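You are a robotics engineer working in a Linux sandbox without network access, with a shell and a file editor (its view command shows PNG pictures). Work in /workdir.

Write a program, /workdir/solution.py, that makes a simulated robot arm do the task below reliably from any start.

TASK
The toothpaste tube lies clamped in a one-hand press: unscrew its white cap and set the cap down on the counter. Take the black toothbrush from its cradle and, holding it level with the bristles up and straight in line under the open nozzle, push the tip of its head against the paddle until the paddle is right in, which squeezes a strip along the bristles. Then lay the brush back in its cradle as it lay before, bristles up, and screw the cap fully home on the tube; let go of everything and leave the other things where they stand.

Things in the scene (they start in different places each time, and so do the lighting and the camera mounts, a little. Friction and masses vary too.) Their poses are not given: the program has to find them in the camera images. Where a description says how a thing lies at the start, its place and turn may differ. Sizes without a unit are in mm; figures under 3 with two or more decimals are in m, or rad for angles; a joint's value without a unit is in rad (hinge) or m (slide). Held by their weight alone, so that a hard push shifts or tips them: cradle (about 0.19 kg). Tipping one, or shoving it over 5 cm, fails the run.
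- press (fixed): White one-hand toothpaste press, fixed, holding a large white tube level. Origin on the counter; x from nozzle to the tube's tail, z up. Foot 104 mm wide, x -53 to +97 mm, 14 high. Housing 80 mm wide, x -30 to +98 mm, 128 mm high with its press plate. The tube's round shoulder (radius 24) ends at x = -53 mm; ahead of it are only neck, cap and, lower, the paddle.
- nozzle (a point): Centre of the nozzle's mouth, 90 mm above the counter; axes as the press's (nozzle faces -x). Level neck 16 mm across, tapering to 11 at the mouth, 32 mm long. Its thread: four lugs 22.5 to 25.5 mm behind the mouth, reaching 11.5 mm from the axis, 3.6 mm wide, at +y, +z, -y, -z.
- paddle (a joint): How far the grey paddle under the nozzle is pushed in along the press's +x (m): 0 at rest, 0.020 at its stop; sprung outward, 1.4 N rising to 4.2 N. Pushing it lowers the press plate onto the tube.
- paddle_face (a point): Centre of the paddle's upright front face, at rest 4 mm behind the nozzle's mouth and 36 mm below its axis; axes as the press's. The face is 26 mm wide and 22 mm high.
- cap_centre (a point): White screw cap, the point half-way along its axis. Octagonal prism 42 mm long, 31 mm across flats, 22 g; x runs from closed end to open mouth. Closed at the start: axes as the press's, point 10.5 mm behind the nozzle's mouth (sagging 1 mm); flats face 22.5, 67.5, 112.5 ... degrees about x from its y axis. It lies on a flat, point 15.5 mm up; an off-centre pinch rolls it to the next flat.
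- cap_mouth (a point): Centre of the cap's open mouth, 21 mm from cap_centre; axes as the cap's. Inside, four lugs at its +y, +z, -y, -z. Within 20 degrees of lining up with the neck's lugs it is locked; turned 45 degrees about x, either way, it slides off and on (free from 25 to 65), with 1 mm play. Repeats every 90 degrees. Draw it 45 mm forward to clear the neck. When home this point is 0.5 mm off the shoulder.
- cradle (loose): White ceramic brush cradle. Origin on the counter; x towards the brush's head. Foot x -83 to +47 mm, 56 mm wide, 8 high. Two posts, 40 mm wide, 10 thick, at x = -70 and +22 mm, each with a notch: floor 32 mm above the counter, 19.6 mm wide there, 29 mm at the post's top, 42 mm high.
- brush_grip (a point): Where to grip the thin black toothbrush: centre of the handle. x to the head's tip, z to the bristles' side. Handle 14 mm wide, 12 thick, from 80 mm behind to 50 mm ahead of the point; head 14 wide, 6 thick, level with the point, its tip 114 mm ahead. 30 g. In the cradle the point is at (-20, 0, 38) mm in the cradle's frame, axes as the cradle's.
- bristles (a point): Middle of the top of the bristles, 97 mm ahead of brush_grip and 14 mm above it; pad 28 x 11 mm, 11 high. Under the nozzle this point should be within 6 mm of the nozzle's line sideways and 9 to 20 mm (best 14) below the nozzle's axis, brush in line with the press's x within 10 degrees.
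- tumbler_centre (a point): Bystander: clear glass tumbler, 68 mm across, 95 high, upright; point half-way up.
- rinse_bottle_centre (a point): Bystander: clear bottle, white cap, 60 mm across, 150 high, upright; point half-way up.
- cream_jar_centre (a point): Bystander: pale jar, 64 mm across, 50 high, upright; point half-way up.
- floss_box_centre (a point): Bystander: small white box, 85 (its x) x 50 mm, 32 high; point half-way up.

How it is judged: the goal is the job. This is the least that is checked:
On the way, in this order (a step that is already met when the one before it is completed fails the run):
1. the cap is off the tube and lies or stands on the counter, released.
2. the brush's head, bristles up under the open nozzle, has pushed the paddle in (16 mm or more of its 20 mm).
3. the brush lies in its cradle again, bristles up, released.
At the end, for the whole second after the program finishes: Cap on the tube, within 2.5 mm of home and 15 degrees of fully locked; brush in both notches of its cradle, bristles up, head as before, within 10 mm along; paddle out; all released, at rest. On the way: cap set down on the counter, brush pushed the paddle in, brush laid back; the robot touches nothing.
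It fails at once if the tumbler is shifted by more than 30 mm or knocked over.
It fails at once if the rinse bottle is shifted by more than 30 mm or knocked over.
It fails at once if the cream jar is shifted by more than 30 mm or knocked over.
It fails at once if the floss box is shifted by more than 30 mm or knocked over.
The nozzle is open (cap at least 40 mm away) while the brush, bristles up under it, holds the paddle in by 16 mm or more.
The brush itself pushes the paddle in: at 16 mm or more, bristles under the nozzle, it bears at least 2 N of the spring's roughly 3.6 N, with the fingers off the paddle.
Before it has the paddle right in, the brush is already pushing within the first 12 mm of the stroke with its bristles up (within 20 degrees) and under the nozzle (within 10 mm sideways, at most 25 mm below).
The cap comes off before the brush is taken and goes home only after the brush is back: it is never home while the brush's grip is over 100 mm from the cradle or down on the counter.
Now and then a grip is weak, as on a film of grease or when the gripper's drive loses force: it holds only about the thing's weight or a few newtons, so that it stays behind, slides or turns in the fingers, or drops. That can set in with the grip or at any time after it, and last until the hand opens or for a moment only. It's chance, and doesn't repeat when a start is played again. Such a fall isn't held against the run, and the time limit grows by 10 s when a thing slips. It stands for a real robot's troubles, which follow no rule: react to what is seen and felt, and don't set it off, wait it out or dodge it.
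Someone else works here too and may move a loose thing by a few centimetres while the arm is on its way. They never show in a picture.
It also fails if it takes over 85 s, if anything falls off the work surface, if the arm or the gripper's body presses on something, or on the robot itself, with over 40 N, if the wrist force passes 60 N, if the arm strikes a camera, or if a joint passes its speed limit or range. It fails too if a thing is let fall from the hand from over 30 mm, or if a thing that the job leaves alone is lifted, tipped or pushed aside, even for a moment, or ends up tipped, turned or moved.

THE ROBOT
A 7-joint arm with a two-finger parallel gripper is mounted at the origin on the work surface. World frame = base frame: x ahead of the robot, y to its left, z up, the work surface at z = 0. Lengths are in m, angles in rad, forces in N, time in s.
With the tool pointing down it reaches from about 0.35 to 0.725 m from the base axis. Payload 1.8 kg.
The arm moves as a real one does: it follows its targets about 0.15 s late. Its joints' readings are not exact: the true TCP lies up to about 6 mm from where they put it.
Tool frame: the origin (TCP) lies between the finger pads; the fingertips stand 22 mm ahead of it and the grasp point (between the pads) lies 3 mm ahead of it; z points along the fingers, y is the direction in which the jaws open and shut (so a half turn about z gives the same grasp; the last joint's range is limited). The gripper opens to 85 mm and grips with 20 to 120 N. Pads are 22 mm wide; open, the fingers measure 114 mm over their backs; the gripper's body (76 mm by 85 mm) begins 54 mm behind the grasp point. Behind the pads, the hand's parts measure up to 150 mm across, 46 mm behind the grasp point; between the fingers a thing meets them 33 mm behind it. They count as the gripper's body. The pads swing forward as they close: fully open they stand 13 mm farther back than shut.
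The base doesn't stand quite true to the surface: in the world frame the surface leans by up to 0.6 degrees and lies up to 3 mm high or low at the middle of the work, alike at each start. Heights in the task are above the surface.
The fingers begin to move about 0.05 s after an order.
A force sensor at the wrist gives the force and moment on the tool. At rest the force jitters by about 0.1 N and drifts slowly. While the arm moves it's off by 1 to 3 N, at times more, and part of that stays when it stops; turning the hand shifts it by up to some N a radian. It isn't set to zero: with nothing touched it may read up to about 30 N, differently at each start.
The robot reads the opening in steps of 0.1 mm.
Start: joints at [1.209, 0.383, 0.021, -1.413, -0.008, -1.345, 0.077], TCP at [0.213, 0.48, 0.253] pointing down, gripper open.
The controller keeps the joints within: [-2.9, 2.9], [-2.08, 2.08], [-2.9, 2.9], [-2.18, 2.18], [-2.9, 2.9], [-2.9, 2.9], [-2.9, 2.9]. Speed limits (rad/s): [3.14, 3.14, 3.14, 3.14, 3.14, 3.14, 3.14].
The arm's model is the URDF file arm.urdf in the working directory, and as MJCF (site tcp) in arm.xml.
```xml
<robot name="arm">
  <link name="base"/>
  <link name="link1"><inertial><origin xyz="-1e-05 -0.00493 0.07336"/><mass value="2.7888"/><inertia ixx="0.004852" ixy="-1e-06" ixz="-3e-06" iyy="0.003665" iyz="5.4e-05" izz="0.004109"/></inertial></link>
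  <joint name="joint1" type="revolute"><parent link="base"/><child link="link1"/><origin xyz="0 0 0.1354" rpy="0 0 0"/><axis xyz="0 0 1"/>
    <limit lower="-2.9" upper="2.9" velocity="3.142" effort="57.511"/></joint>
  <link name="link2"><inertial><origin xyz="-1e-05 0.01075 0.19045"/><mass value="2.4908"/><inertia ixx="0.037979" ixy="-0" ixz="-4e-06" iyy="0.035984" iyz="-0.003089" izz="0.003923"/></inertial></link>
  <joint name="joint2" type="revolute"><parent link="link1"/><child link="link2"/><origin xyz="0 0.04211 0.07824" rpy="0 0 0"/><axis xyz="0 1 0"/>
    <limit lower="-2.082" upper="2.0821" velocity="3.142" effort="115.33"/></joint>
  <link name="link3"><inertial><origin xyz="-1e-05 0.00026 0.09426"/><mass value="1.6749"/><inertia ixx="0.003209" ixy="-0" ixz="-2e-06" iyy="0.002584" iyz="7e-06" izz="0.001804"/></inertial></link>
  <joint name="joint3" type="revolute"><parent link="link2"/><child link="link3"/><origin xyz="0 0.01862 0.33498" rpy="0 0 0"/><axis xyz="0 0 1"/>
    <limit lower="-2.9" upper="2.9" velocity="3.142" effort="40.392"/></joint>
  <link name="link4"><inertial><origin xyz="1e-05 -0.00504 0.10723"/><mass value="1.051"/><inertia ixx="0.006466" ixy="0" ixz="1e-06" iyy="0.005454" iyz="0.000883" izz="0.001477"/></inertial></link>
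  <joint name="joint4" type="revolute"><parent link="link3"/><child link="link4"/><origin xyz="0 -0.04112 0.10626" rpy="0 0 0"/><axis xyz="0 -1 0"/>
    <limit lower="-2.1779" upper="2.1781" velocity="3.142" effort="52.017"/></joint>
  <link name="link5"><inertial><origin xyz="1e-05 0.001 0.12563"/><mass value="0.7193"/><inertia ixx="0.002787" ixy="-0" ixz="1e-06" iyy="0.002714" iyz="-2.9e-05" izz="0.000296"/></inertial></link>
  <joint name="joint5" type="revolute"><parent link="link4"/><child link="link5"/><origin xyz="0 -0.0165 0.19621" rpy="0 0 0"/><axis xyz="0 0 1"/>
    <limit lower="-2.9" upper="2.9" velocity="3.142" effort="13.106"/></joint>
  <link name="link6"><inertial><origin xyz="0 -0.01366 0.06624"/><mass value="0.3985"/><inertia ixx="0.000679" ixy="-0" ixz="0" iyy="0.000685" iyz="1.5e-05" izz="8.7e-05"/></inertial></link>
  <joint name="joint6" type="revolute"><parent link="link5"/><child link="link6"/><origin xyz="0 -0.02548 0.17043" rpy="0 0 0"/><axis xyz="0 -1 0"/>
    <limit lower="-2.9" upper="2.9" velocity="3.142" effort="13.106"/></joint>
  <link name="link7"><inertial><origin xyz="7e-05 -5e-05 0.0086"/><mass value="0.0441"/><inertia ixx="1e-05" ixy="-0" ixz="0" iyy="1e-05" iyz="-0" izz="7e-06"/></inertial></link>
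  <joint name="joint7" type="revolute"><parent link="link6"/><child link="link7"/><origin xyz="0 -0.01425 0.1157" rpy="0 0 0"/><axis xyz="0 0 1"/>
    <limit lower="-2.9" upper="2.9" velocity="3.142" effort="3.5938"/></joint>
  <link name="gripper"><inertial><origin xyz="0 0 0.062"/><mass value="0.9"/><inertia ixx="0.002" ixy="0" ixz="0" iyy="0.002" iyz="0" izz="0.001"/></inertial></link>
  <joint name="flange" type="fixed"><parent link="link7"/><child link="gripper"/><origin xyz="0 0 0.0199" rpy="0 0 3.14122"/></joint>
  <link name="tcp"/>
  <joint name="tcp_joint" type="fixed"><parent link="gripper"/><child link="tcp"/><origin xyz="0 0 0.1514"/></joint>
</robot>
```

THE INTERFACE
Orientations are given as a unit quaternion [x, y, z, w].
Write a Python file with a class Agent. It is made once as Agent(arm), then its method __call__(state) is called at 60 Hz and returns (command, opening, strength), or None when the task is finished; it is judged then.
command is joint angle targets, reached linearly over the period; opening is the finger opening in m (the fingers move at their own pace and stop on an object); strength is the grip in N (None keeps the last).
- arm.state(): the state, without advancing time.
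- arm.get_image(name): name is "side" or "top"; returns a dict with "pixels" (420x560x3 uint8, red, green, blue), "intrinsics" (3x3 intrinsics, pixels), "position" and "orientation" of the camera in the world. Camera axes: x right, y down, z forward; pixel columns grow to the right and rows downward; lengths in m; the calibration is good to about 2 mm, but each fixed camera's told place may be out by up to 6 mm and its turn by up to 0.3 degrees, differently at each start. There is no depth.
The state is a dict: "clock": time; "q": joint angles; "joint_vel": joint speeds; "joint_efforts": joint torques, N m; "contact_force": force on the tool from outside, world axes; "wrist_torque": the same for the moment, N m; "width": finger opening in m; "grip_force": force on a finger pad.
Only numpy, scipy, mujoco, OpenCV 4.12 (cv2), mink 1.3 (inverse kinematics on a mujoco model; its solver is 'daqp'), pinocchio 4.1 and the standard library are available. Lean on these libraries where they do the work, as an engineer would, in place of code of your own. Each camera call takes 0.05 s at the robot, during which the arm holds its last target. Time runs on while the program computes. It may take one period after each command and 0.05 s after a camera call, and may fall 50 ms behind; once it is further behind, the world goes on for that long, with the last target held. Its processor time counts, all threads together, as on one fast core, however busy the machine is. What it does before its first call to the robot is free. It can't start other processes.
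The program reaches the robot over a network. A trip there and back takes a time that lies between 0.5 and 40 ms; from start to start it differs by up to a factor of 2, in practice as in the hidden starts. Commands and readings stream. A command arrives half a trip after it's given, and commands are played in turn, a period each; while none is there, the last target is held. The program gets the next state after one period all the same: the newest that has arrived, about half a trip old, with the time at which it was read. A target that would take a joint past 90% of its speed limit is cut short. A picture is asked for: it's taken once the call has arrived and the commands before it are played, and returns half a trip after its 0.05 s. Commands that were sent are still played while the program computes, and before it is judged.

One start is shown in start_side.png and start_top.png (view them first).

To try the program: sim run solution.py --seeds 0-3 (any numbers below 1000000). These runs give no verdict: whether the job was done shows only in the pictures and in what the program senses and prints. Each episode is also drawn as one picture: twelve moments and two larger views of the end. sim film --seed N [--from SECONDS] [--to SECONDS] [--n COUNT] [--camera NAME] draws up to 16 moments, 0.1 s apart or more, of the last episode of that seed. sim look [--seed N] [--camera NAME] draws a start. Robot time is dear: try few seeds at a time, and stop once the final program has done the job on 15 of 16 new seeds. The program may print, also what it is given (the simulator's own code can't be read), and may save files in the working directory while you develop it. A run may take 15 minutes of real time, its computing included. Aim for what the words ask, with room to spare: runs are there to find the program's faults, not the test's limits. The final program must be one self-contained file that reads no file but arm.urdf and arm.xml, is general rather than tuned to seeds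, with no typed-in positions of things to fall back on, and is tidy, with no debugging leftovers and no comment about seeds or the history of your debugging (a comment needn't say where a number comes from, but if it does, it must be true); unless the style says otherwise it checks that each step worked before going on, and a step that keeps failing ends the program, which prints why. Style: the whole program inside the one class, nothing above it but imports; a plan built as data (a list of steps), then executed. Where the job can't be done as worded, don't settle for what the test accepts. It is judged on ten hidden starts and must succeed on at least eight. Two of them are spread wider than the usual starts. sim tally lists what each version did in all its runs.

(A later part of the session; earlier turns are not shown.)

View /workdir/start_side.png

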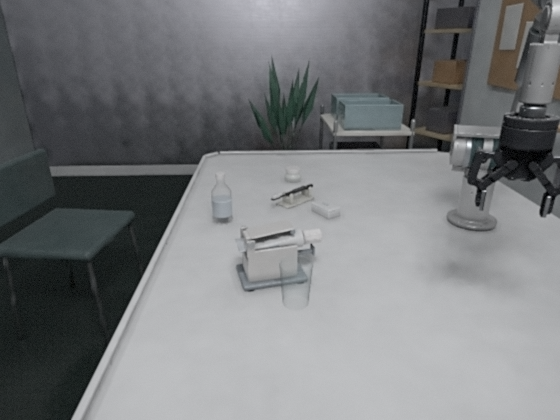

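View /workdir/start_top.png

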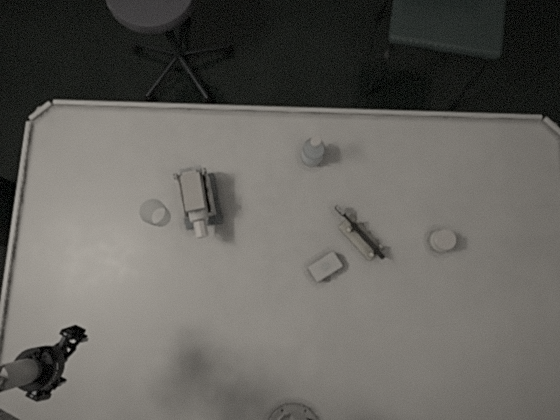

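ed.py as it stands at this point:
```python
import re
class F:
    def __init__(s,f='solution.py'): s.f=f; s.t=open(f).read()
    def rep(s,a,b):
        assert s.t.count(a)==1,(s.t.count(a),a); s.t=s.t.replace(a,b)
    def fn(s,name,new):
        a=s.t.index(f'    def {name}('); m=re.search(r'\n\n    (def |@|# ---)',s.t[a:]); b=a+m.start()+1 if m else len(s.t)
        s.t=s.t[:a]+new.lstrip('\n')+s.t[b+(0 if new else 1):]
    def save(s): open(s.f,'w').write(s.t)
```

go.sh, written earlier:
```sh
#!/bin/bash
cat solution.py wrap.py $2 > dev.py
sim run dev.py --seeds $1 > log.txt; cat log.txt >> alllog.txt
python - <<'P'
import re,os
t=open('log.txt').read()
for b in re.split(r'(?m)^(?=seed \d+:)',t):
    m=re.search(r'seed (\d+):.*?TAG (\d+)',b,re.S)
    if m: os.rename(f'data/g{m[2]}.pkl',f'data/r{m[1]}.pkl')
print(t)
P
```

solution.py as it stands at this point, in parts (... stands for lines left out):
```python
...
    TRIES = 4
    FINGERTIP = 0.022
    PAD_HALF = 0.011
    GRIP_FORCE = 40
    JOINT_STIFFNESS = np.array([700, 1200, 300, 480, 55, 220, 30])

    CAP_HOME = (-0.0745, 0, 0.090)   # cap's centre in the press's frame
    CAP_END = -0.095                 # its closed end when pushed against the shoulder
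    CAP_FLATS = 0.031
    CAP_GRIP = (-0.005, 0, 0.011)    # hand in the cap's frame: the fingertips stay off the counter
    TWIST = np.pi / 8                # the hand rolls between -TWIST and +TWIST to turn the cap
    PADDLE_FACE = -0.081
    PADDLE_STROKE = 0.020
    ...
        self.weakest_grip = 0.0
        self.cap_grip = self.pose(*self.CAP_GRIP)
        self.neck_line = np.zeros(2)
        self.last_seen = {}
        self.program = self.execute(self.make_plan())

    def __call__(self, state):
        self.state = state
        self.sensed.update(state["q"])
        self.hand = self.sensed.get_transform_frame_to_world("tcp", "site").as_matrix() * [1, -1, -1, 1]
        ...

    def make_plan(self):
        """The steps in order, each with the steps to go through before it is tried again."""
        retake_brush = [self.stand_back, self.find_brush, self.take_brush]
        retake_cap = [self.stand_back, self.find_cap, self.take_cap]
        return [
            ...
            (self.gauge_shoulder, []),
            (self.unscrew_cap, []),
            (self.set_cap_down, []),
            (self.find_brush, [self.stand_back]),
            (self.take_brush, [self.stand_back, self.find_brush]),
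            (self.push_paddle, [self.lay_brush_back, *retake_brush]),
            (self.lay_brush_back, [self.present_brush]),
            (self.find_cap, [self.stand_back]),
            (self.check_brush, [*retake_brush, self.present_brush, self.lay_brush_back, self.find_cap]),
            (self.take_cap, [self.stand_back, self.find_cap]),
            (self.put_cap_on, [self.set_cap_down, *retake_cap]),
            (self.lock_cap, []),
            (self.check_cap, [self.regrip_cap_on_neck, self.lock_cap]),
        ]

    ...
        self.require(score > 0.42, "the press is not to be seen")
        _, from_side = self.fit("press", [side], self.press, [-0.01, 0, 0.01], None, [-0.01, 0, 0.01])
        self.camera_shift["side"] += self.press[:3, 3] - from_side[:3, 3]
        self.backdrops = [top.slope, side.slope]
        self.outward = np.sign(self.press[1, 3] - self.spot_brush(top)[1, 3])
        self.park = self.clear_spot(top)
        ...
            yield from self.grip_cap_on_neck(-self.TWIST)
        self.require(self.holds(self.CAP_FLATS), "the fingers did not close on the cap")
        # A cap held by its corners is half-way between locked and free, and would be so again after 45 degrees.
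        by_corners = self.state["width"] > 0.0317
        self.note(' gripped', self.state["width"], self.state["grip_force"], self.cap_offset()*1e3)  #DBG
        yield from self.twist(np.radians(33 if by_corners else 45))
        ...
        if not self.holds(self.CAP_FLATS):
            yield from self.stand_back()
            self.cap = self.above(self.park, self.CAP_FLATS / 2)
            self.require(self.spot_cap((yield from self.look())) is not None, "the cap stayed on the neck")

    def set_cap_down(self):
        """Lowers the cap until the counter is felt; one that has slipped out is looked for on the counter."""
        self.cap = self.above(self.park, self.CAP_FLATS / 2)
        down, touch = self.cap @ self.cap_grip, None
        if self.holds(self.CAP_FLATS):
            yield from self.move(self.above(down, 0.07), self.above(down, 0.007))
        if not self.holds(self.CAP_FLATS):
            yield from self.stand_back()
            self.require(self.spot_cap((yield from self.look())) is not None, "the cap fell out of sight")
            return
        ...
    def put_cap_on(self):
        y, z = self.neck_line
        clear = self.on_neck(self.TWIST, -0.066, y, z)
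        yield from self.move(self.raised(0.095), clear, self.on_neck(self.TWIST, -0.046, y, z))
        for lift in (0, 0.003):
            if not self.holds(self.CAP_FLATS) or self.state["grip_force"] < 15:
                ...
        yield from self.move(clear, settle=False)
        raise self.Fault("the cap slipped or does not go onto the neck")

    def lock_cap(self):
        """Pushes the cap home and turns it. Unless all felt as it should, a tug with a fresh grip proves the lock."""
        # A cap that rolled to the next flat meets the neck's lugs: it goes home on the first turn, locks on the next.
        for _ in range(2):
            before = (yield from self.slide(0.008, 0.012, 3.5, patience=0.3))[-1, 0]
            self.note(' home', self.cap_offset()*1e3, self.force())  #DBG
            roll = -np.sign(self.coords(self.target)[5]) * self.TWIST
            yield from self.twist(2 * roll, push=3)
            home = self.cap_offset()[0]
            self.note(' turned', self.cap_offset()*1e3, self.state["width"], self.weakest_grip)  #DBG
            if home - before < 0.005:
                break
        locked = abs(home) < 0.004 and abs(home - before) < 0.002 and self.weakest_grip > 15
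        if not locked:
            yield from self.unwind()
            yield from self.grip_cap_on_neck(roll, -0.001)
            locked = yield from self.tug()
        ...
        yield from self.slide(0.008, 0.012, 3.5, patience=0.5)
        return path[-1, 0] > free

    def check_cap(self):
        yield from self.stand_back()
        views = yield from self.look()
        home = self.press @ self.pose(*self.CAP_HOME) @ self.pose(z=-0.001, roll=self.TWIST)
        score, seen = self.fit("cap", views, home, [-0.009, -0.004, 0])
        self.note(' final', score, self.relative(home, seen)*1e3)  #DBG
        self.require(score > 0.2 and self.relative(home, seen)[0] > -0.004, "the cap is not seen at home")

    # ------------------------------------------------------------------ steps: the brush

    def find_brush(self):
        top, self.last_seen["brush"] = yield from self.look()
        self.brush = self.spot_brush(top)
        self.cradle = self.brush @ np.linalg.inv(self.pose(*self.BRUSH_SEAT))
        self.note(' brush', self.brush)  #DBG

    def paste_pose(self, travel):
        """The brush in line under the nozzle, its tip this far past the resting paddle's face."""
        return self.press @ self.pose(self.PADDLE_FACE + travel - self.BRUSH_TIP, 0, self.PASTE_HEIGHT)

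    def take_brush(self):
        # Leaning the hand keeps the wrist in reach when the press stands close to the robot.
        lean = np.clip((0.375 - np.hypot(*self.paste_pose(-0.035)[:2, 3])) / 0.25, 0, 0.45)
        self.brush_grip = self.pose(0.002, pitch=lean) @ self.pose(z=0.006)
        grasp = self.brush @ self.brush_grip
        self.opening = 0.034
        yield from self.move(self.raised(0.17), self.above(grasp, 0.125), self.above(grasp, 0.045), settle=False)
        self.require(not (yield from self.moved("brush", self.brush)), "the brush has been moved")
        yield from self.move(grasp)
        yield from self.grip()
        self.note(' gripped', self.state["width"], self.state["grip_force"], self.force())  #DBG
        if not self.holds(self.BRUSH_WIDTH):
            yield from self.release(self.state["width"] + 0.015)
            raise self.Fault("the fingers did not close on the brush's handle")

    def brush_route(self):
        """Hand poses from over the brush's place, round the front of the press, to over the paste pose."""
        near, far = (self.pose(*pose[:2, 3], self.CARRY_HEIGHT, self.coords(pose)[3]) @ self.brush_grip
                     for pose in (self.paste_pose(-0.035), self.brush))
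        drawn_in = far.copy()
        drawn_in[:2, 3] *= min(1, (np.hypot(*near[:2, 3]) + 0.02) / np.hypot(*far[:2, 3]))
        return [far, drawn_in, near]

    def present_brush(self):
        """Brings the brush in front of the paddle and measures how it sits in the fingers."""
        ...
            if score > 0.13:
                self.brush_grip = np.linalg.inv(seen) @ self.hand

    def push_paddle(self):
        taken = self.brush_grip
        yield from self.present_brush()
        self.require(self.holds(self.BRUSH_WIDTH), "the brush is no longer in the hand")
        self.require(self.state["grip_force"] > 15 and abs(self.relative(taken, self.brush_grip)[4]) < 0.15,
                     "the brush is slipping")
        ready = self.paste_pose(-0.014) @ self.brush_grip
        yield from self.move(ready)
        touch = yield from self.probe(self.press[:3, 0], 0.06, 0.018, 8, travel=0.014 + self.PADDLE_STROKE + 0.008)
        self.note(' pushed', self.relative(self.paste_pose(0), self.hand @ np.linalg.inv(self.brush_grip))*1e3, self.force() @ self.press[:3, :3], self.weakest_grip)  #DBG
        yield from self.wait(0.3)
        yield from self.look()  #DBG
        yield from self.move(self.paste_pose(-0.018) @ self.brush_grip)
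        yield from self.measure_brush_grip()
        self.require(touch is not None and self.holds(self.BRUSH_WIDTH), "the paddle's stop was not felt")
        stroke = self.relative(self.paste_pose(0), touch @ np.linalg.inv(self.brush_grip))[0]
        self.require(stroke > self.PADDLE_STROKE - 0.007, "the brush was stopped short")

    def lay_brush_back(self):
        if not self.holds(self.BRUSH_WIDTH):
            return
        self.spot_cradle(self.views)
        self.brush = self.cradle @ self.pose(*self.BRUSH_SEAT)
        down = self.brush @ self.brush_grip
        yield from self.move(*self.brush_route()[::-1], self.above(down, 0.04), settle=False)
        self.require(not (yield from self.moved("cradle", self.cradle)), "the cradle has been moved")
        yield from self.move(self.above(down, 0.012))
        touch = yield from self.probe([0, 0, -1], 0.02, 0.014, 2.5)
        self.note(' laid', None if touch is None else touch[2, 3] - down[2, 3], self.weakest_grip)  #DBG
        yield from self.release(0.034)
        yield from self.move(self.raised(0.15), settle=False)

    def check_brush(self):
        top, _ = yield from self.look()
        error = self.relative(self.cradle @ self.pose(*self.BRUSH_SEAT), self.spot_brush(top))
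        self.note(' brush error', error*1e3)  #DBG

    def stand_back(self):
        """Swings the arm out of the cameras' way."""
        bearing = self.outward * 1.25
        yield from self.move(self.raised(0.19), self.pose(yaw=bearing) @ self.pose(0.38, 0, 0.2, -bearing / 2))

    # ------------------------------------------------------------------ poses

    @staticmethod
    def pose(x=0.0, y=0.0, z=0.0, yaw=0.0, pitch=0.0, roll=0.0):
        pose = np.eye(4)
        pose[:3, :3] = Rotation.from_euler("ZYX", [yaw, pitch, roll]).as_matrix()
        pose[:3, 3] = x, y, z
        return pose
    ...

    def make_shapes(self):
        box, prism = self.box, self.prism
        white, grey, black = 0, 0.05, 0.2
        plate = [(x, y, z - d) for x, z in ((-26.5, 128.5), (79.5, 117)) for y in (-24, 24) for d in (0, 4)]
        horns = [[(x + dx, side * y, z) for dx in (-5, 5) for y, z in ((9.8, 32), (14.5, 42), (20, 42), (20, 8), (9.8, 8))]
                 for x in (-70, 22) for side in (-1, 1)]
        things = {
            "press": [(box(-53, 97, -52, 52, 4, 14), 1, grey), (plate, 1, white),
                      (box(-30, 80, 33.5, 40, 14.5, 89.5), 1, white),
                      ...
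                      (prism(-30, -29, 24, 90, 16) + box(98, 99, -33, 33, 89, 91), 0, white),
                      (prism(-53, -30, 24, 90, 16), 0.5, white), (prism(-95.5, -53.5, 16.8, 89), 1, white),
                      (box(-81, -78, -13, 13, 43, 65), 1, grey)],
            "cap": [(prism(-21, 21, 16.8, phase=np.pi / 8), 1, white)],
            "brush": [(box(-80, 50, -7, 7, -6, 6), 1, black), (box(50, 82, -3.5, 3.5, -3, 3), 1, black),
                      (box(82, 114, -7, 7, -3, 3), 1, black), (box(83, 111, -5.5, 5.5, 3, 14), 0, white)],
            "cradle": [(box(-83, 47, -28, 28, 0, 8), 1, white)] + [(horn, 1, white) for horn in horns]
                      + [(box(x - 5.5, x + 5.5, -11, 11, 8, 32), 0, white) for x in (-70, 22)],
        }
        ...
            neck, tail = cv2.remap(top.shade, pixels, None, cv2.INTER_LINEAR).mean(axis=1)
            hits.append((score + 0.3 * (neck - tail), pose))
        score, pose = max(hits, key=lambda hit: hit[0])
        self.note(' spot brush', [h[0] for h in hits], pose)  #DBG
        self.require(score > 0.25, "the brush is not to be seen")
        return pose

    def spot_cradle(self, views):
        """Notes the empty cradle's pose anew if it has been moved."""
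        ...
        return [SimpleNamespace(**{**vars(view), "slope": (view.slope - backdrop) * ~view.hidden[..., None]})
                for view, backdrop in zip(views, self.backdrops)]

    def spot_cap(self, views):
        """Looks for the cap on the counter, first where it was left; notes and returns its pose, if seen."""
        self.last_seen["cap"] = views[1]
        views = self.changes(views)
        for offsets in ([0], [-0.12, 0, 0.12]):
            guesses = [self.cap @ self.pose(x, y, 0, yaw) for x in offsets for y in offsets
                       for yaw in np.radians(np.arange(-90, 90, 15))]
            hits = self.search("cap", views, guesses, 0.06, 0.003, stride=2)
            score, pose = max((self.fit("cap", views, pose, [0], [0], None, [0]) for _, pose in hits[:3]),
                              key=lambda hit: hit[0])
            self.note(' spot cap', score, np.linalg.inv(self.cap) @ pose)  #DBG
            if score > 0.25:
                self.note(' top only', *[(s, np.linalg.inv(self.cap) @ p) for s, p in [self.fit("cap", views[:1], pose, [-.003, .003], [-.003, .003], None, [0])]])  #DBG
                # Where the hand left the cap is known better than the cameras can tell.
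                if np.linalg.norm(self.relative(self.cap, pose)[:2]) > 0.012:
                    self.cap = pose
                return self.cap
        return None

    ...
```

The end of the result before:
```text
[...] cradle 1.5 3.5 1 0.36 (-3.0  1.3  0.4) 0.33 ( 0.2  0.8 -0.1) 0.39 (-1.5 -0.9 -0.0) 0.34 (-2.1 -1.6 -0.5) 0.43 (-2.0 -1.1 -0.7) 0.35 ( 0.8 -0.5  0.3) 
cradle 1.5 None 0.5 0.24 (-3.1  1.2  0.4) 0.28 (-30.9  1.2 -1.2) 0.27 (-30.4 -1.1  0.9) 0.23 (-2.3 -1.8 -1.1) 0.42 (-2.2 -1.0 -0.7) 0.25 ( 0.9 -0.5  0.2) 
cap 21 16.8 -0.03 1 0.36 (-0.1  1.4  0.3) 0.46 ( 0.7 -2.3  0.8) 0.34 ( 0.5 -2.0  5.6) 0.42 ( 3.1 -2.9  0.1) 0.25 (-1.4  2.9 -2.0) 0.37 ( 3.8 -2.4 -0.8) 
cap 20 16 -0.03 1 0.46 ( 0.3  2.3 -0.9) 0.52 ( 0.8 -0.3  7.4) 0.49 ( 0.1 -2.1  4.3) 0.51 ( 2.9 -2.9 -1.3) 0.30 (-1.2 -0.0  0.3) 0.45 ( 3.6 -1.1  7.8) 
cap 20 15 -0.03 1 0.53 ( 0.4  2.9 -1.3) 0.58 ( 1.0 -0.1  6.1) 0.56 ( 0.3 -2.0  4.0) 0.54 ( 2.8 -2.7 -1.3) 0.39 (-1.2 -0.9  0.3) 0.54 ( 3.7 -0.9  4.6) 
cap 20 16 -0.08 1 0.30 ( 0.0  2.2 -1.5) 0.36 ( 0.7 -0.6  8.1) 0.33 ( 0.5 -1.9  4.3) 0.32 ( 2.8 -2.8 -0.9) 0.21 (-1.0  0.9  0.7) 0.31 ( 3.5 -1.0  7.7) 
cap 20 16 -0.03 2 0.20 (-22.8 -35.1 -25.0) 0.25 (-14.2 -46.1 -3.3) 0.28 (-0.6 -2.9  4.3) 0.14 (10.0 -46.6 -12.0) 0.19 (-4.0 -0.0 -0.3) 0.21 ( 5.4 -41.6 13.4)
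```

```bash
cd /workdir; python - <<'E'
from ed import F
import re
f=F()
a=f.t.index('        horns = '); b=f.t.index('        things = {'); f.t=f.t[:a]+f.t[b:]
a=f.t.index('            "cradle": ['); b=f.t.index('        }\n',a)
f.t=f.t[:a]+'''            # From above, the cradle's foot shows as a thin dark line, and its posts as pale bars.
            "cradle": [(box(-81.5, 45.5, -26.5, 26.5, 5, 5.5), 1, pale), (box(-86.5, 50.5, -31.5, 31.5, 3, 3.5), 1, -pale),
                       (box(-75, -65, -17, 17, 32, 36), 0.5, pale), (box(17, 27, -17, 17, 32, 36), 0.5, pale)],
'''+f.t[b:]
f.rep('white, grey, black = 0, 0.05, 0.2','pale, white, grey, black = -0.03, 0, 0.05, 0.2')
f.rep('[(prism(-21, 21, 16.8, phase=np.pi / 8), 1, white)]','[(prism(-20, 20, 15, phase=np.pi / 8), 1, pale)]')
f.rep("    GRIP_FORCE = 40\n","    GRIP_FORCE = 40\n    FIRM_GRIP = 28\n")
f.t=re.sub(r'(weakest_grip|\["grip_force"\]) ([<>]) 15',r'\1 \2 self.FIRM_GRIP',f.t)
f.rep("    CAP_FLATS = 0.031\n","    CAP_FLATS = 0.031\n    CAP_CORNERS = 0.0316             # a firm grip wider than this has the cap by its corners\n")
f.rep('self.state["width"] > 0.0317','self.state["width"] > self.CAP_CORNERS')
f.rep("        self.last_seen = {}\n","        self.last_seen = {}\n        self.cradle_bias = None\n        self.brush_astray = False\n        self.lock_in_doubt = False\n")
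f.rep("self.backdrops = [top.slope, side.slope]","self.first_views = [(view, self.project(view, self.place(pose, self.cap_end_grid())))\n                            for view, pose in ((top, self.press), (side, from_side))]")
f.rep('''            (self.check_cap, [self.regrip_cap_on_neck, self.lock_cap]),''','''            (self.prove_lock, [self.lock_cap]),
            (self.check_cap, [self.regrip_cap_on_neck, self.prove_lock]),''')
f.fn('lock_cap','''
    def lock_cap(self):
        """Pushes the cap home and turns it. A cap that has rolled to its next flat meets the neck's lugs
        instead: it goes home during the first turn, and is locked by a second."""
        for _ in range(2):
            before = (yield from self.slide(0.008, 0.012, 3.5, patience=0.3))[-1, 0]
            self.note(' home', self.cap_offset()*1e3, self.force())  #DBG
            yield from self.twist(-2 * self.coords(self.target)[5], push=3)
            home = self.cap_offset()[0]
            self.note(' turned', self.cap_offset()*1e3, self.state["width"], self.weakest_grip)  #DBG
            if home - before < 0.005:
                break
        self.lock_in_doubt |= (abs(home) > 0.004 or abs(home - before) > 0.002
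                               or self.weakest_grip < self.FIRM_GRIP or self.state["width"] > self.CAP_FLATS)
''')
f.fn('tug','''
    def prove_lock(self):
        """Unless locking felt just as it should, tugs at the cap with a fresh grip and pushes it home again."""
        if not self.lock_in_doubt:
            return
        roll = self.coords(self.target)[5]
        yield from self.unwind()
        yield from self.grip_cap_on_neck(roll)
        if self.state["width"] > self.CAP_CORNERS:
            yield from self.grip_cap_on_neck(0)
            yield from self.twist(roll, push=3)
        pulled = (yield from self.slide(-0.008, 0.02, 5.5, patience=0.4))[-1, 0]
        self.note(' tug', pulled, self.force() @ self.press[:3, :3], self.state["width"])  #DBG
        yield from self.unwind()
        yield from self.slide(0.008, 0.012, 3.5, patience=0.5)
        self.require(pulled > -0.008, "the cap is not locked")
''')
f.fn('check_cap','''
    def check_cap(self):
        """Lets go, and checks that the cap's end is seen where it was at the start."""
        yield from self.unwind()
        self.note(' locked', self.cap_offset()*1e3, self.force() @ self.press[:3, :3], self.state["width"], self.coords(self.hand)[5]*57.3)  #DBG
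        yield from self.release(0.05)
        yield from self.move(self.target @ self.pose(-0.004, 0, 0.055), settle=False)
        yield from self.stand_back()
        self.lock_in_doubt = True
        self.require(self.cap_at_home((yield from self.look())), "the cap is not seen at home")
''')
f.fn('changes','''
    def cap_end_grid(self):
        """Points in the press's frame: rows along the tube's axis, 1 mm apart, through the closed cap's end."""
        across = [(y, 0.089 + z) for y in (-0.008, 0, 0.008) for z in (-0.008, 0, 0.008)]
        return [[(self.CAP_END + x / 1000, y, z) for x in range(-20, 16)] for y, z in across]

    def cap_at_home(self, views):
        """Compares the pictures across the cap's end with the first ones, for shifts of -12 to +7 mm."""
        before, now = (np.vstack([cv2.remap(view.slope, pixels, None, cv2.INTER_LINEAR)
                                  for view, (_, pixels) in zip(pair, self.first_views)])
                       for pair in ([view for view, _ in self.first_views], views))
        likeness = cv2.matchTemplate(now, before[:, 12:29], cv2.TM_CCORR_NORMED)[0]
        self.note(' final', likeness.max(), likeness.argmax() - 12)  #DBG
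        return likeness.max() > 0.5 and abs(likeness.argmax() - 12) <= 2
''')
f.fn('spot_cap','''
    def spot_cap(self, views):
        """Whether the cap is seen on the counter, near where it was left or farther off; notes its pose."""
        top, self.last_seen["cap"] = views
        top.slope -= self.first_views[0][0].slope * ~top.hidden[..., None]
        for offsets in ([0], [-0.12, 0, 0.12]):
            guesses = [self.park @ self.pose(x, y, self.CAP_FLATS / 2, yaw) for x in offsets for y in offsets
                       for yaw in np.radians(np.arange(-84, 90, 12))]
            hits = self.search("cap", [top], guesses, 0.06, 0.003, stride=2)
            score, seen = max((self.fit("cap", [top], pose, [0], [-0.002, 0.002], None, [0]) for _, pose in hits[:3]),
                              key=lambda hit: hit[0])
            self.note(' spot cap', score, np.linalg.inv(self.cap) @ seen, np.linalg.inv(self.press) @ seen)  #DBG
            if score > 0.3:
                self.cap = self.unless_moved(self.cap, seen, 0.25)
                return True
        return False
''')
f.t=f.t.replace("self.spot_cap((yield from self.look())) is not None","self.spot_cap((yield from self.look()))")
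f.fn('spot_cradle','''
    def unless_moved(self, left, seen, turn):
        """Where the hand left a thing is known better than a camera can tell, unless it has clearly moved."""
        x, y, _, yaw = self.relative(left, seen)[:4]
        return seen if np.hypot(x, y) > 0.007 or abs(yaw) > turn else left

    def spot_cradle(self, views):
        """Notes the empty cradle's pose."""
        top, self.last_seen["cradle"] = views
        guesses = [self.cradle @ self.pose(yaw=yaw) for yaw in np.arange(-0.6, 0.61, 0.05)]
        _, rough = self.search("cradle", [top], guesses, 0.06, 0.003, stride=2)[0]
        score, seen = self.fit("cradle", [top], rough, [0], [0], None, [0])
        unmoved, _ = self.fit("cradle", [top], self.cradle, None, [0])
        self.note(' spot cradle', unmoved, score, np.linalg.inv(self.cradle) @ seen)  #DBG
        if score > max(0.22, unmoved + 0.03):
            self.cradle = self.unless_moved(self.cradle, seen, 0.04)
''')
f.fn('find_brush','''
    def find_brush(self):
        top, side = yield from self.look()
        self.last_seen["brush"] = side
        self.brush = self.spot_brush(top)
        if self.brush_astray:
            self.brush = self.lift_to_height(self.brush, top, side)
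        else:
            self.cradle = self.brush @ np.linalg.inv(self.pose(*self.BRUSH_SEAT))
        self.note(' brush', self.brush, self.bristles_up(top, self.brush))  #DBG
''')
f.fn('take_brush','''
    def take_brush(self):
        """Grips the handle from above, in the cradle or wherever the brush has fallen."""
        # Leaning the hand keeps the wrist in reach when the work is close to the robot.
        nearest = min(np.hypot(*pose[:2, 3]) for pose in (self.paste_pose(-0.035), self.brush))
        grip = self.pose(0.002, pitch=np.clip((0.375 - nearest) / 0.25, 0, 0.45)) @ self.pose(z=0.006)
        grasp = self.brush @ grip
        self.opening = 0.034
        yield from self.move(self.raised(0.17), self.at_height(grasp, 0.17), self.above(grasp, 0.045), settle=False)
        self.require(not (yield from self.moved("brush", self.brush)), "the brush has been moved")
        if self.brush[2, 3] > 0.028:
            yield from self.move(grasp)
        else:
            yield from self.move(self.at_height(grasp, 0.032))
            yield from self.probe([0, 0, -1], 0.018, 0.012, 3)
            yield from self.move(self.above(self.target, 0.003))
        self.brush_grip = np.linalg.inv(self.brush) @ self.target
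        yield from self.grip()
        self.note(' gripped', self.state["width"], self.state["grip_force"], self.force())  #DBG
        if not self.holds(self.BRUSH_WIDTH):
            yield from self.release(max(0.034, self.state["width"] + 0.01))
            raise self.Fault("the fingers did not close on the brush's handle")
''')
f.fn('push_paddle','''
    def push_paddle(self):
        taken = self.brush_grip
        yield from self.present_brush()
        self.require(self.holds(self.BRUSH_WIDTH), "the brush is no longer in the hand")
        x, _, z, _, pitch, _ = self.coords(taken @ np.linalg.inv(self.brush_grip))
        if self.cradle_bias is None and max(abs(x), abs(z)) < 0.008 and abs(pitch) < 0.04 and not self.brush_astray:
            self.cradle_bias = self.pose(x, 0, z)  # so small an offset is the cameras' error at the cradle, not slip
        self.require(self.state["grip_force"] > self.FIRM_GRIP and abs(pitch) < 0.2, "the brush is slipping")
        yield from self.move(self.paste_pose(-0.014) @ self.brush_grip)
        touch = yield from self.probe(self.press[:3, 0], 0.06, 0.018, 8, travel=0.014 + self.PADDLE_STROKE + 0.007)
        self.note(' pushed', self.relative(self.paste_pose(0), self.hand @ np.linalg.inv(self.brush_grip))*1e3, self.force() @ self.press[:3, :3], self.weakest_grip)  #DBG
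        yield from self.wait(0.3)
        yield from self.look()  #DBG
        yield from self.move(self.paste_pose(-0.018) @ self.brush_grip)
        yield from self.measure_brush_grip()
        self.require(touch is not None and self.holds(self.BRUSH_WIDTH), "the paddle's stop was not felt")
        stroke = self.relative(self.paste_pose(0), touch @ np.linalg.inv(self.brush_grip))[0]
        self.require(stroke > self.PADDLE_STROKE - 0.007, "the brush was stopped short")
''')
f.fn('lay_brush_back','''
    def lay_brush_back(self):
        self.brush_astray = not self.holds(self.BRUSH_WIDTH)
        if self.brush_astray:
            return
        self.spot_cradle(self.views)
        self.brush = self.cradle @ self.pose(*self.BRUSH_SEAT)
        # However the brush has slid or swung, the fingers must come down between the posts, and nearly upright.
        x, _, z, _, pitch, _ = self.coords(self.brush_grip)
        self.brush_grip = self.pose(np.clip(x, -0.026, 0.018), 0, z, pitch=np.clip(pitch, -0.5, 0.55))
        down = self.brush @ (np.eye(4) if self.cradle_bias is None else self.cradle_bias) @ self.brush_grip
        yield from self.move(*self.brush_route()[::-1], self.above(down, 0.04), settle=False)
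        self.require(not (yield from self.moved("cradle", self.cradle)), "the cradle has been moved")
        self.brush_astray = not self.holds(self.BRUSH_WIDTH)
        if not self.brush_astray:
            yield from self.move(self.above(down, 0.012))
            touch = yield from self.probe([0, 0, -1], 0.018, 0.014, 2.5)
            self.note(' laid', None if touch is None else touch[2, 3] - down[2, 3], self.weakest_grip)  #DBG
            yield from self.release(0.034)
        yield from self.move(self.raised(0.15), settle=False)
''')
f.fn('check_brush','''
    def check_brush(self):
        self.require(not self.brush_astray, "the brush fell on its way back")
        views = yield from self.look()
        seen = self.spot_brush(views[0])
        if not self.seated(seen):
            self.spot_cradle(views)
        self.brush_astray = not self.seated(seen)
        self.require(not self.brush_astray, "the brush is not seated in its cradle")
        self.require(self.bristles_up(views[0], seen), "the brush's bristles are not up")

    def seated(self, brush):
        x, y, _, yaw = self.relative(self.cradle @ self.pose(*self.BRUSH_SEAT), brush)[:4]
        self.note(' brush error', x, y, yaw)  #DBG
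        return abs(x) < 0.007 and abs(y) < 0.007 and abs(yaw) < 0.08
''')
f.rep('''    def unless_moved(''','''    def lift_to_height(self, brush, top, side):
        """Corrects a fallen brush's pose by the side view: each end lies somewhere on its ray from the top."""
        rays = self.place(brush, [[-0.08, 0, 0], [0.08, 0, 0]]) - top.eye
        hits = []
        for heights in itertools.product(self.press[2, 3] + np.arange(0, 0.06, 0.003), repeat=2):
            tail, neck = top.eye + rays * ((heights - top.eye[2]) / rays[:, 2])[:, None]
            dx, dy, dz = neck - tail
            pose = self.pose(*(tail + neck) / 2, np.arctan2(dy, dx), -np.arctan2(dz, np.hypot(dx, dy)))
            outline = self.outline("brush", side, pose, 2)
            hits.append((self.match(side, outline, outline.pixels)[0] - 0.3 * pose[2, 3], pose))
        pose = max(hits, key=lambda hit: hit[0])[1]
        self.note(' height', pose)  #DBG
        if pose[2, 3] - self.press[2, 3] < 0.015:
            centre = top.eye + rays.mean(axis=0) * (self.press[2, 3] + 0.006 - top.eye[2]) / rays[0, 2]
            return self.pose(*centre, self.coords(brush)[3])
        return pose

    def bristles_up(self, top, brush):
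        """Whether the white bristles hide the middle of the black head."""
        pixels = self.project(top, self.place(brush, [[(x, 0, 0.007) for x in np.arange(0.09, 0.105, 0.002)]]))
        self.note(' head', cv2.remap(top.shade, pixels, None, cv2.INTER_LINEAR).mean())  #DBG
        return cv2.remap(top.shade, pixels, None, cv2.INTER_LINEAR).mean() > 0.62

    def unless_moved(''')
f.fn('raised','''
    def at_height(self, pose, z):
        return self.above(pose, z - pose[2, 3])

    def raised(self, z):
        return self.at_height(self.target, max(z, self.target[2, 3]))
''')
f.rep("yield from self.move(self.above(down, 0.07), self.above(down, 0.007))","yield from self.move(self.raised(0.125), self.at_height(down, 0.128), self.above(down, 0.006))")
f.rep("down, touch = self.cap @ self.cap_grip, None","down = self.cap @ self.cap_grip")
f.rep("self.move(self.raised(0.095), clear, self.on_neck","self.move(self.raised(0.128), self.above(clear, 0.02), clear, self.on_neck")
f.save()
E
./go.sh 8-15 | grep -v -e register -e width -e 'spot brush' -e TAG -e printed -e drawn,
```

```text
seed 8: ran (56.45 s, 1.91 s of it while the program computed)
  peaks (forces smoothed over 0.04 s; joint_speed as a share of its limit): {'wrist_N': 11.9, 'joint_speed': 0.59}
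    0.3  press 0.5127 [527.8, 188.2, 0.0, 11.6, 0.0, 0.0] park [337.4, 220.6, 0.0, 11.6, 0.0, 0.0]
    14.6  gripped 0.0301 45.0990 [-0.1, -0.08, -0.96]
    18.4  drawn [-52.13, -0.83, -0.27] 44.6712 0.0301
    21.4  deeper 0.0001 [0.56, -0.26] 44.6712
    22.9  head 0.7999
    22.9  brush [557.1, -214.6, 41.0, -11.6, 0.0, 0.0] True
    25.2  moved? brush 0.9901 0.9901 [0, 0]
    26.9  gripped 0.0130 43.4694 [-0.27, 0.28, 1.25]
    29.7  in hand 0.2474 [-2.6, 0.0, 0.2, 0.0, 0.3, 0.0] 43.2009
    32.6  pushed [19.4, 0.49, -0.48, -3.85, 7.76, 1.51] [-8.58, -0.25, 0.98] 43.0696
    34.6  in hand 0.2468 [-0.5, -0.0, -0.2, 0.0, 0.0, 0.0] 43.0202
    34.6  spot cradle 0.3599 0.3683 [-1.0, -0.8, 0.0, -0.0, 0.0, 0.0]
    37.1  moved? cradle 0.9199 0.9199 [0, 0]
    38.9  laid -0.0000 43.0202
    40.4  spot cap 0.5756 [0.7, 0.2, -0.0, 2.9, 0.0, 0.0] [-179.3, 70.2, 15.5, 2.9, 0.0, 0.0]
    42.6  brush error 0.0007 -0.0002 0.0117
    42.6  brush error 0.0007 -0.0002 0.0117
    42.6  head 0.8062
    42.9  moved? cap 0.9801 0.9801 [0, 0]
    44.8  gripped 0.0301 43.1990
    48.4  on [-11.8, 1.17, -0.17] 0.0301 42.7079
    49.6  home [-0.88, 1.08, -0.95] [-5.75, -1.47, 1.32]
    51.4  turned [-0.45, 0.55, -0.41] 0.0301 42.6001
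    51.9  locked [-0.56, 0.8, -0.13] [-1.93, -0.0, 0.32] 0.0301 -22.6252
    55.1  final 0.9905 1
    Done: brush pasted and back in its cradle, cap locked.
seed 9: ran (57.17 s, 1.9 s of it while the program computed)
  peaks (forces smoothed over 0.04 s; joint_speed as a share of its limit): {'wrist_N': 11.36, 'joint_speed': 0.62}
    0.3  press 0.5491 [538.4, -234.3, 0.0, 11.3, 0.0, 0.0] park [375.6, -338.2, 0.0, 11.3, 0.0, 0.0]
    14.2  gripped 0.0313 39.6434 [0.27, 0.0, -0.79]
    17.9  drawn [-52.46, -0.05, -1.48] 39.6053 0.0313
    20.9  deeper 0.0003 [0.91, -1.19] 39.6053
    22.3  head 0.8452
    22.3  brush [560.7, 189.3, 38.4, 38.1, 0.0, 0.0] True
    24.7  moved? brush 0.9771 0.9771 [0, 0]
    26.4  gripped 0.0132 42.6437 [-0.09, 0.18, 1.32]
    29.5  in hand 0.2407 [2.6, 0.0, 6.3, -0.0, 0.1, 0.0] 42.3974
    32.4  pushed [22.08, -1.82, -0.05, 2.74, 9.77, -3.16] [-8.47, -0.54, 1.14] 42.3657
    34.4  in hand 0.2306 [-1.3, -0.0, -0.5, 0.0, 0.3, -0.0] 42.3657
    34.4  spot cradle 0.3801 0.3814 [-0.3, 0.9, 0.0, -0.2, 0.0, 0.0]
    37.1  moved? cradle 0.7768 0.7768 [0, 0]
    38.9  laid -0.0003 42.3657
    40.3  spot cap 0.4761 [-0.5, 4.0, -0.0, -1.1, 0.0, 0.0] [-180.5, -66.0, 15.5, -1.1, 0.0, 0.0]
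    42.6  brush error 0.0010 0.0023 0.0091
    42.6  brush error 0.0010 0.0023 0.0091
    42.6  head 0.7971
    43.0  moved? cap 0.9553 0.9553 [0, 0]
    44.9  gripped 0.0301 43.1301
    48.9  on [-11.63, 0.35, -0.54] 0.0301 42.8412
    50.2  home [0.58, 0.11, 0.14] [-4.5, 0.59, 0.22]
    52.0  turned [0.14, 0.31, 1.1] 0.0301 42.6864
    52.5  locked [0.15, 0.25, 1.21] [-3.98, 0.42, 0.28] 0.0301 -22.4431
    55.9  final 0.9569 0
    Done: brush pasted and back in its cradle, cap locked.
seed 10: ran (70.31 s, 1.85 s of it while the program computed)
  peaks (forces smoothed over 0.04 s; joint_speed as a share of its limit): {'wrist_N': 10.65, 'joint_speed': 0.82}
    0.3  press 0.5565 [619.0, 94.7, 0.0, -14.6, 0.0, 0.0] park [462.5, 207.9, 0.0, -14.6, 0.0, 0.0]
    15.0  gripped 0.0300 44.8145 [-0.15, 0.25, -0.82]
    18.7  drawn [-52.14, 2.6, -1.4] 43.7466 0.0300
    21.7  deeper 0.0003 [1.29, -0.44] 43.7466
    23.2  head 0.9019
    23.2  brush [573.4, -214.0, 41.0, 31.6, 0.0, 0.0] True
    25.3  moved? brush 0.9054 0.9054 [0, 0]
    27.0  gripped 0.0130 43.4226 [-0.15, -0.15, 1.23]
    30.0  in hand 0.3082 [-4.6, 0.0, 2.9, 0.0, 0.9, 0.0] 43.1243
    33.0  pushed [17.39, 0.91, -0.79, -5.26, 8.87, 2.49] [-8.83, -0.96, 1.79] 43.1243
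    34.9  in hand 0.3050 [-0.7, -0.0, -0.1, -0.0, 0.0, 0.0] 43.0709
    34.9  spot cradle 0.4334 0.4417 [-0.5, -0.1, 0.0, -0.9, 0.0, 0.0]
    37.4  moved? cradle 0.8911 0.8911 [0, 0]
    39.2  laid 0.0004 43.0709
    40.6  spot cap 0.4911 [0.7, 0.8, -0.0, -0.8, 0.0, 0.0] [-179.3, 70.8, 15.5, -0.8, 0.0, 0.0]
    42.8  brush error 0.0010 -0.0018 0.0314
    42.8  brush error 0.0010 -0.0018 0.0314
    42.8  head 0.9119
    43.1  moved? cap 0.9918 0.9918 [0, 0]
    44.9  gripped 0.0301 43.1007
    put_cap_on: the cap slipped or does not go onto the neck; trying again.
    51.0  deeper -0.0057 [1.29, -0.44] 10.0270
    54.4  spot cap 0.5150 [1.7, 1.0, -0.0, -0.3, 0.0, 0.0] [-178.3, 71.0, 15.5, -0.3, 0.0, 0.0]
    56.3  moved? cap 0.9897 0.9897 [0, 0]
    58.1  gripped 0.0301 43.0277
    62.2  on [-11.77, 1.0, -0.54] 0.0301 42.6557
    63.3  home [-1.56, 0.9, -0.96] [-6.79, -0.06, 2.8]
    65.1  turned [-1.22, -0.45, -0.02] 0.0301 42.6313
    65.6  locked [-1.27, -0.37, -0.07] [-3.07, 0.01, -0.09] 0.0301 -22.4189
    69.0  final 0.7059 0
    Done: brush pasted and back in its cradle, cap locked.
seed 11: ran (58.88 s, 1.92 s of it while the program computed)
  peaks (forces smoothed over 0.04 s; joint_speed as a share of its limit): {'wrist_N': 10.96, 'joint_speed': 0.53}
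    0.3  press 0.5580 [530.3, 290.3, 0.0, -20.4, 0.0, 0.0] park [376.5, 422.1, 0.0, -20.4, 0.0, 0.0]
    15.2  gripped 0.0300 45.4837 [-0.31, 0.1, -0.93]
    18.9  drawn [-52.18, -3.93, -3.66] 44.7930 0.0300
    22.1  deeper 0.0004 [-1.32, -1.58] 44.7930
    23.6  head 0.7980
    23.6  brush [453.8, -235.6, 42.3, -33.3, 0.0, 0.0] True
    26.0  moved? brush 0.9922 0.9922 [0, 0]
    28.0  gripped 0.0130 43.1241 [0.21, 0.03, 2.56]
    31.3  in hand 0.2905 [-6.5, 0.0, 0.3, 0.0, 0.8, 0.0] 42.7579
    34.5  pushed [18.83, 1.26, -0.46, -8.97, 10.94, 2.69] [-8.23, -0.22, 1.25] 42.7574
    36.6  in hand 0.2927 [0.4, 0.0, -0.1, -0.0, -0.0, 0.0] 42.6991
    36.6  spot cradle 0.3918 0.4089 [-1.4, -0.5, 0.0, -0.4, 0.0, 0.0]
    39.3  moved? cradle 0.9157 0.9157 [0, 0]
    41.1  laid 0.0002 42.6991
    42.6  spot cap 0.5744 [-1.6, -2.3, -0.0, 2.5, 0.0, 0.0] [-191.6, 67.7, 15.5, 2.5, 0.0, 0.0]
    45.0  brush error -0.0002 0.0009 0.0135
    45.0  brush error -0.0002 0.0009 0.0135
    45.0  head 0.8393
    45.2  moved? cap 0.8854 0.8854 [0, 0]
    47.1  gripped 0.0301 42.9998
    50.9  on [-11.94, -0.95, -1.46] 0.0301 42.7131
    52.2  home [-0.37, -0.56, -1.62] [-6.07, 0.66, 3.14]
    54.0  turned [-0.34, 0.63, 0.77] 0.0301 42.6212
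    54.4  locked [-0.36, 0.75, 0.91] [-3.37, 1.34, 0.6] 0.0301 -22.4189
    57.6  final 0.9314 0
    Done: brush pasted and back in its cradle, cap locked.
seed 12: ran (56.01 s, 1.97 s of it while the program computed)
  peaks (forces smoothed over 0.04 s; joint_speed as a share of its limit): {'wrist_N': 14.96, 'joint_speed': 0.63}
    0.3  press 0.6025 [504.7, -181.7, 0.0, -12.7, 0.0, 0.0] park [323.4, -212.5, 0.0, -12.7, 0.0, 0.0]
    14.7  gripped 0.0301 44.5387 [-0.3, -0.1, -0.95]
    18.5  drawn [-52.43, 0.8, -0.42] 1.9915 0.0301
    21.5  deeper -0.0002 [1.93, 0.07] 1.9915
    22.9  head 0.8699
    22.9  brush [556.0, 149.2, 38.9, -36.4, 0.0, 0.0] True
    25.1  moved? brush 0.9802 0.9802 [0, 0]
    26.8  gripped 0.0132 42.7126 [0.15, -0.42, 1.69]
    29.6  in hand 0.3236 [-1.3, 0.0, 2.7, 0.0, 0.6, 0.0] 42.4597
    32.3  pushed [18.0, -0.23, -0.25, -5.68, 7.68, 0.33] [-8.47, -0.14, 1.98] 42.2551
    34.3  in hand 0.3371 [0.7, 0.0, 0.0, 0.0, -0.2, 0.0] 42.1489
    34.3  spot cradle 0.4138 0.4244 [0.5, -0.4, 0.0, 1.0, 0.0, 0.0]
    36.7  moved? cradle 0.9596 0.9596 [0, 0]
    38.5  laid 0.0001 42.1489
    39.9  spot cap 0.4959 [4.5, -3.2, -0.0, -1.0, 0.0, 0.0] [-165.5, -73.2, 15.5, -1.0, 0.0, 0.0]
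    42.0  brush error -0.0008 -0.0005 -0.0045
    42.0  brush error -0.0008 -0.0005 -0.0045
    42.0  head 0.9090
    42.4  moved? cap 0.9757 0.9757 [0, 0]
    44.4  gripped 0.0301 43.1655
    48.0  on [-11.69, 1.78, 0.31] 0.0301 42.6508
    48.9  home [-3.21, 1.64, 0.34] [-5.24, -0.34, 0.95]
    50.7  turned [-3.15, 0.22, -0.41] 0.0301 42.5493
    51.2  locked [-3.22, -0.43, 0.2] [-2.66, 0.62, 0.54] 0.0301 -22.4993
    54.7  final 0.9673 0
    Done: brush pasted and back in its cradle, cap locked.
seed 13: ran (57.45 s, 1.92 s of it while the program computed)
  peaks (forces smoothed over 0.04 s; joint_speed as a share of its limit): {'wrist_N': 12.73, 'joint_speed': 0.76}
    0.3  press 0.5636 [540.3, -267.0, 0.0, -10.1, 0.0, 0.0] park [350.8, -304.5, 0.0, -10.1, 0.0, 0.0]
    14.4  gripped 0.0301 45.0205 [-0.21, -0.32, -0.87]
    18.2  drawn [-52.46, -4.55, -0.26] 44.0727 0.0301
    21.2  deeper -0.0003 [0.32, -0.36] 44.0727
    22.7  head 0.9199
    22.7  brush [631.9, 137.2, 38.5, -46.1, 0.0, 0.0] True
    25.0  moved? brush 0.9774 0.9774 [0, 0]
    26.7  gripped 0.0131 43.0370 [-0.05, 0.09, 1.17]
    29.7  in hand 0.3217 [3.6, 0.0, 4.0, -0.0, 0.7, 0.0] 42.8261
    32.6  pushed [21.32, -2.15, -0.47, 1.04, 7.91, -1.58] [-8.55, 0.28, 1.2] 42.7893
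    34.6  in hand 0.3241 [-0.2, 0.0, 0.1, 0.0, -0.1, 0.0] 42.7758
    34.6  spot cradle 0.2981 0.3495 [-2.5, 1.4, 0.0, -0.0, 0.0, 0.0]
    37.2  moved? cradle 0.6948 0.6948 [0, 0]
    39.0  laid 0.0003 42.7758
    40.4  spot cap 0.5299 [1.7, 1.5, -0.0, 0.2, 0.0, 0.0] [-178.3, -68.5, 15.5, 0.2, 0.0, 0.0]
    42.7  brush error -0.0008 0.0006 0.0071
    42.7  brush error -0.0008 0.0006 0.0071
    42.7  head 0.8765
    43.0  moved? cap 0.6537 0.6537 [0, 0]
    45.0  gripped 0.0301 43.1448
    49.0  on [-11.76, 1.33, -0.33] 0.0301 42.7727
    50.4  home [-0.68, 0.84, -0.67] [-7.3, 3.31, 0.81]
    52.2  turned [-0.59, 0.71, 0.02] 0.0301 42.2412
    52.7  locked [-0.62, 0.69, -0.05] [-3.09, 0.25, -0.85] 0.0301 -22.3490
    56.1  final 0.8842 0
    Done: brush pasted and back in its cradle, cap locked.
seed 14: ran (56.82 s, 1.88 s of it while the program computed)
  peaks (forces smoothed over 0.04 s; joint_speed as a share of its limit): {'wrist_N': 12.78, 'joint_speed': 0.6}
    0.3  press 0.6122 [532.7, -108.7, 0.0, 15.7, 0.0, 0.0] park [378.4, -224.8, 0.0, 15.7, 0.0, 0.0]
    14.7  gripped 0.0301 43.8665 [-0.14, 0.1, -0.77]
    18.4  drawn [-52.0, 2.87, 0.16] 43.5263 0.0301
    21.6  deeper -0.0002 [2.3, -0.19] 43.5263
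    23.1  head 0.7883
    23.1  brush [554.7, 99.8, 38.8, 19.9, 0.0, 0.0] True
    25.2  moved? brush 0.9871 0.9871 [0, 0]
    26.9  gripped 0.0131 43.0795 [-0.18, -0.41, 1.67]
    29.6  in hand 0.2498 [2.0, 0.0, 1.8, -0.0, -0.4, 0.0] 42.8020
    32.4  pushed [19.97, -2.88, 0.13, 12.97, 11.76, -5.33] [-9.04, 1.1, 0.65] 42.6739
    34.4  in hand 0.2541 [1.9, 0.0, -0.2, 0.0, 0.2, 0.0] 42.6681
    34.4  spot cradle 0.3972 0.3982 [0.3, -0.9, 0.0, -0.3, 0.0, 0.0]
    36.8  moved? cradle 0.9540 0.9540 [0, 0]
    38.6  laid -0.0000 42.6681
    40.1  spot cap 0.5592 [0.5, -5.3, -0.0, -0.7, 0.0, 0.0] [-179.5, -75.3, 15.5, -0.7, 0.0, 0.0]
    42.1  brush error -0.0022 0.0016 0.0140
    42.1  brush error -0.0022 0.0016 0.0140
    42.1  head 0.7732
    42.4  moved? cap 0.9955 0.9955 [0, 0]
    44.4  gripped 0.0301 43.1372
    48.4  on [-11.79, 1.94, -0.21] 0.0301 42.6717
    49.8  home [-0.39, 1.04, -0.4] [-6.12, 0.69, -0.16]
    51.5  turned [-0.64, 0.76, -0.1] 0.0301 42.5180
    52.0  locked [-0.66, 0.76, -0.16] [-3.26, -0.26, -0.58] 0.0301 -22.4196
    55.5  final 0.9486 -1
    Done: brush pasted and back in its cradle, cap locked.
seed 15: ran (51.28 s, 1.78 s of it while the program computed)
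  peaks (forces smoothed over 0.04 s; joint_speed as a share of its limit): {'wrist_N': 12.69, 'joint_speed': 0.9}
    0.3  press 0.5540 [569.6, 105.1, 0.0, -19.4, 0.0, 0.0] park [389.1, 285.2, 0.0, -19.4, 0.0, 0.0]
    14.8  gripped 0.0300 45.2769 [-0.02, 0.17, -0.91]
    18.6  drawn [-52.12, 0.43, -1.64] 44.4355 0.0300
    21.6  deeper 0.0007 [0.49, -0.6] 44.4355
    23.1  head 0.7558
    23.1  brush [175.5, 793.8, 41.4, -1.4, 0.0, 0.0] True
    25.4  blind brush
    27.7  gripped 0.0000 0.0000 [-0.06, 0.05, 0.18]
    take_brush: the fingers did not close on the brush's handle; trying again.
    30.7  head 0.7364
    30.7  brush [179.7, 793.7, 41.4, -1.7, 0.0, 0.0] True
    32.7  blind brush
    35.0  gripped 0.0000 0.0000 [0.19, 0.1, 0.06]
    take_brush: the fingers did not close on the brush's handle; trying again.
    38.0  head 0.7440
    38.0  brush [176.2, 793.8, 41.4, -1.4, 0.0, 0.0] True
    40.0  blind brush
    42.2  gripped 0.0000 0.0000 [-0.43, 0.07, 0.19]
    take_brush: the fingers did not close on the brush's handle; trying again.
    45.2  head 0.7483
    45.2  brush [176.6, 793.8, 41.4, -1.4, 0.0, 0.0] True
    47.3  blind brush
    49.5  gripped 0.0000 0.0000 [0.1, -0.01, 0.25]
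    Giving up: take_brush failed 4 times; the fingers did not close on the brush's handle.
8 run
```

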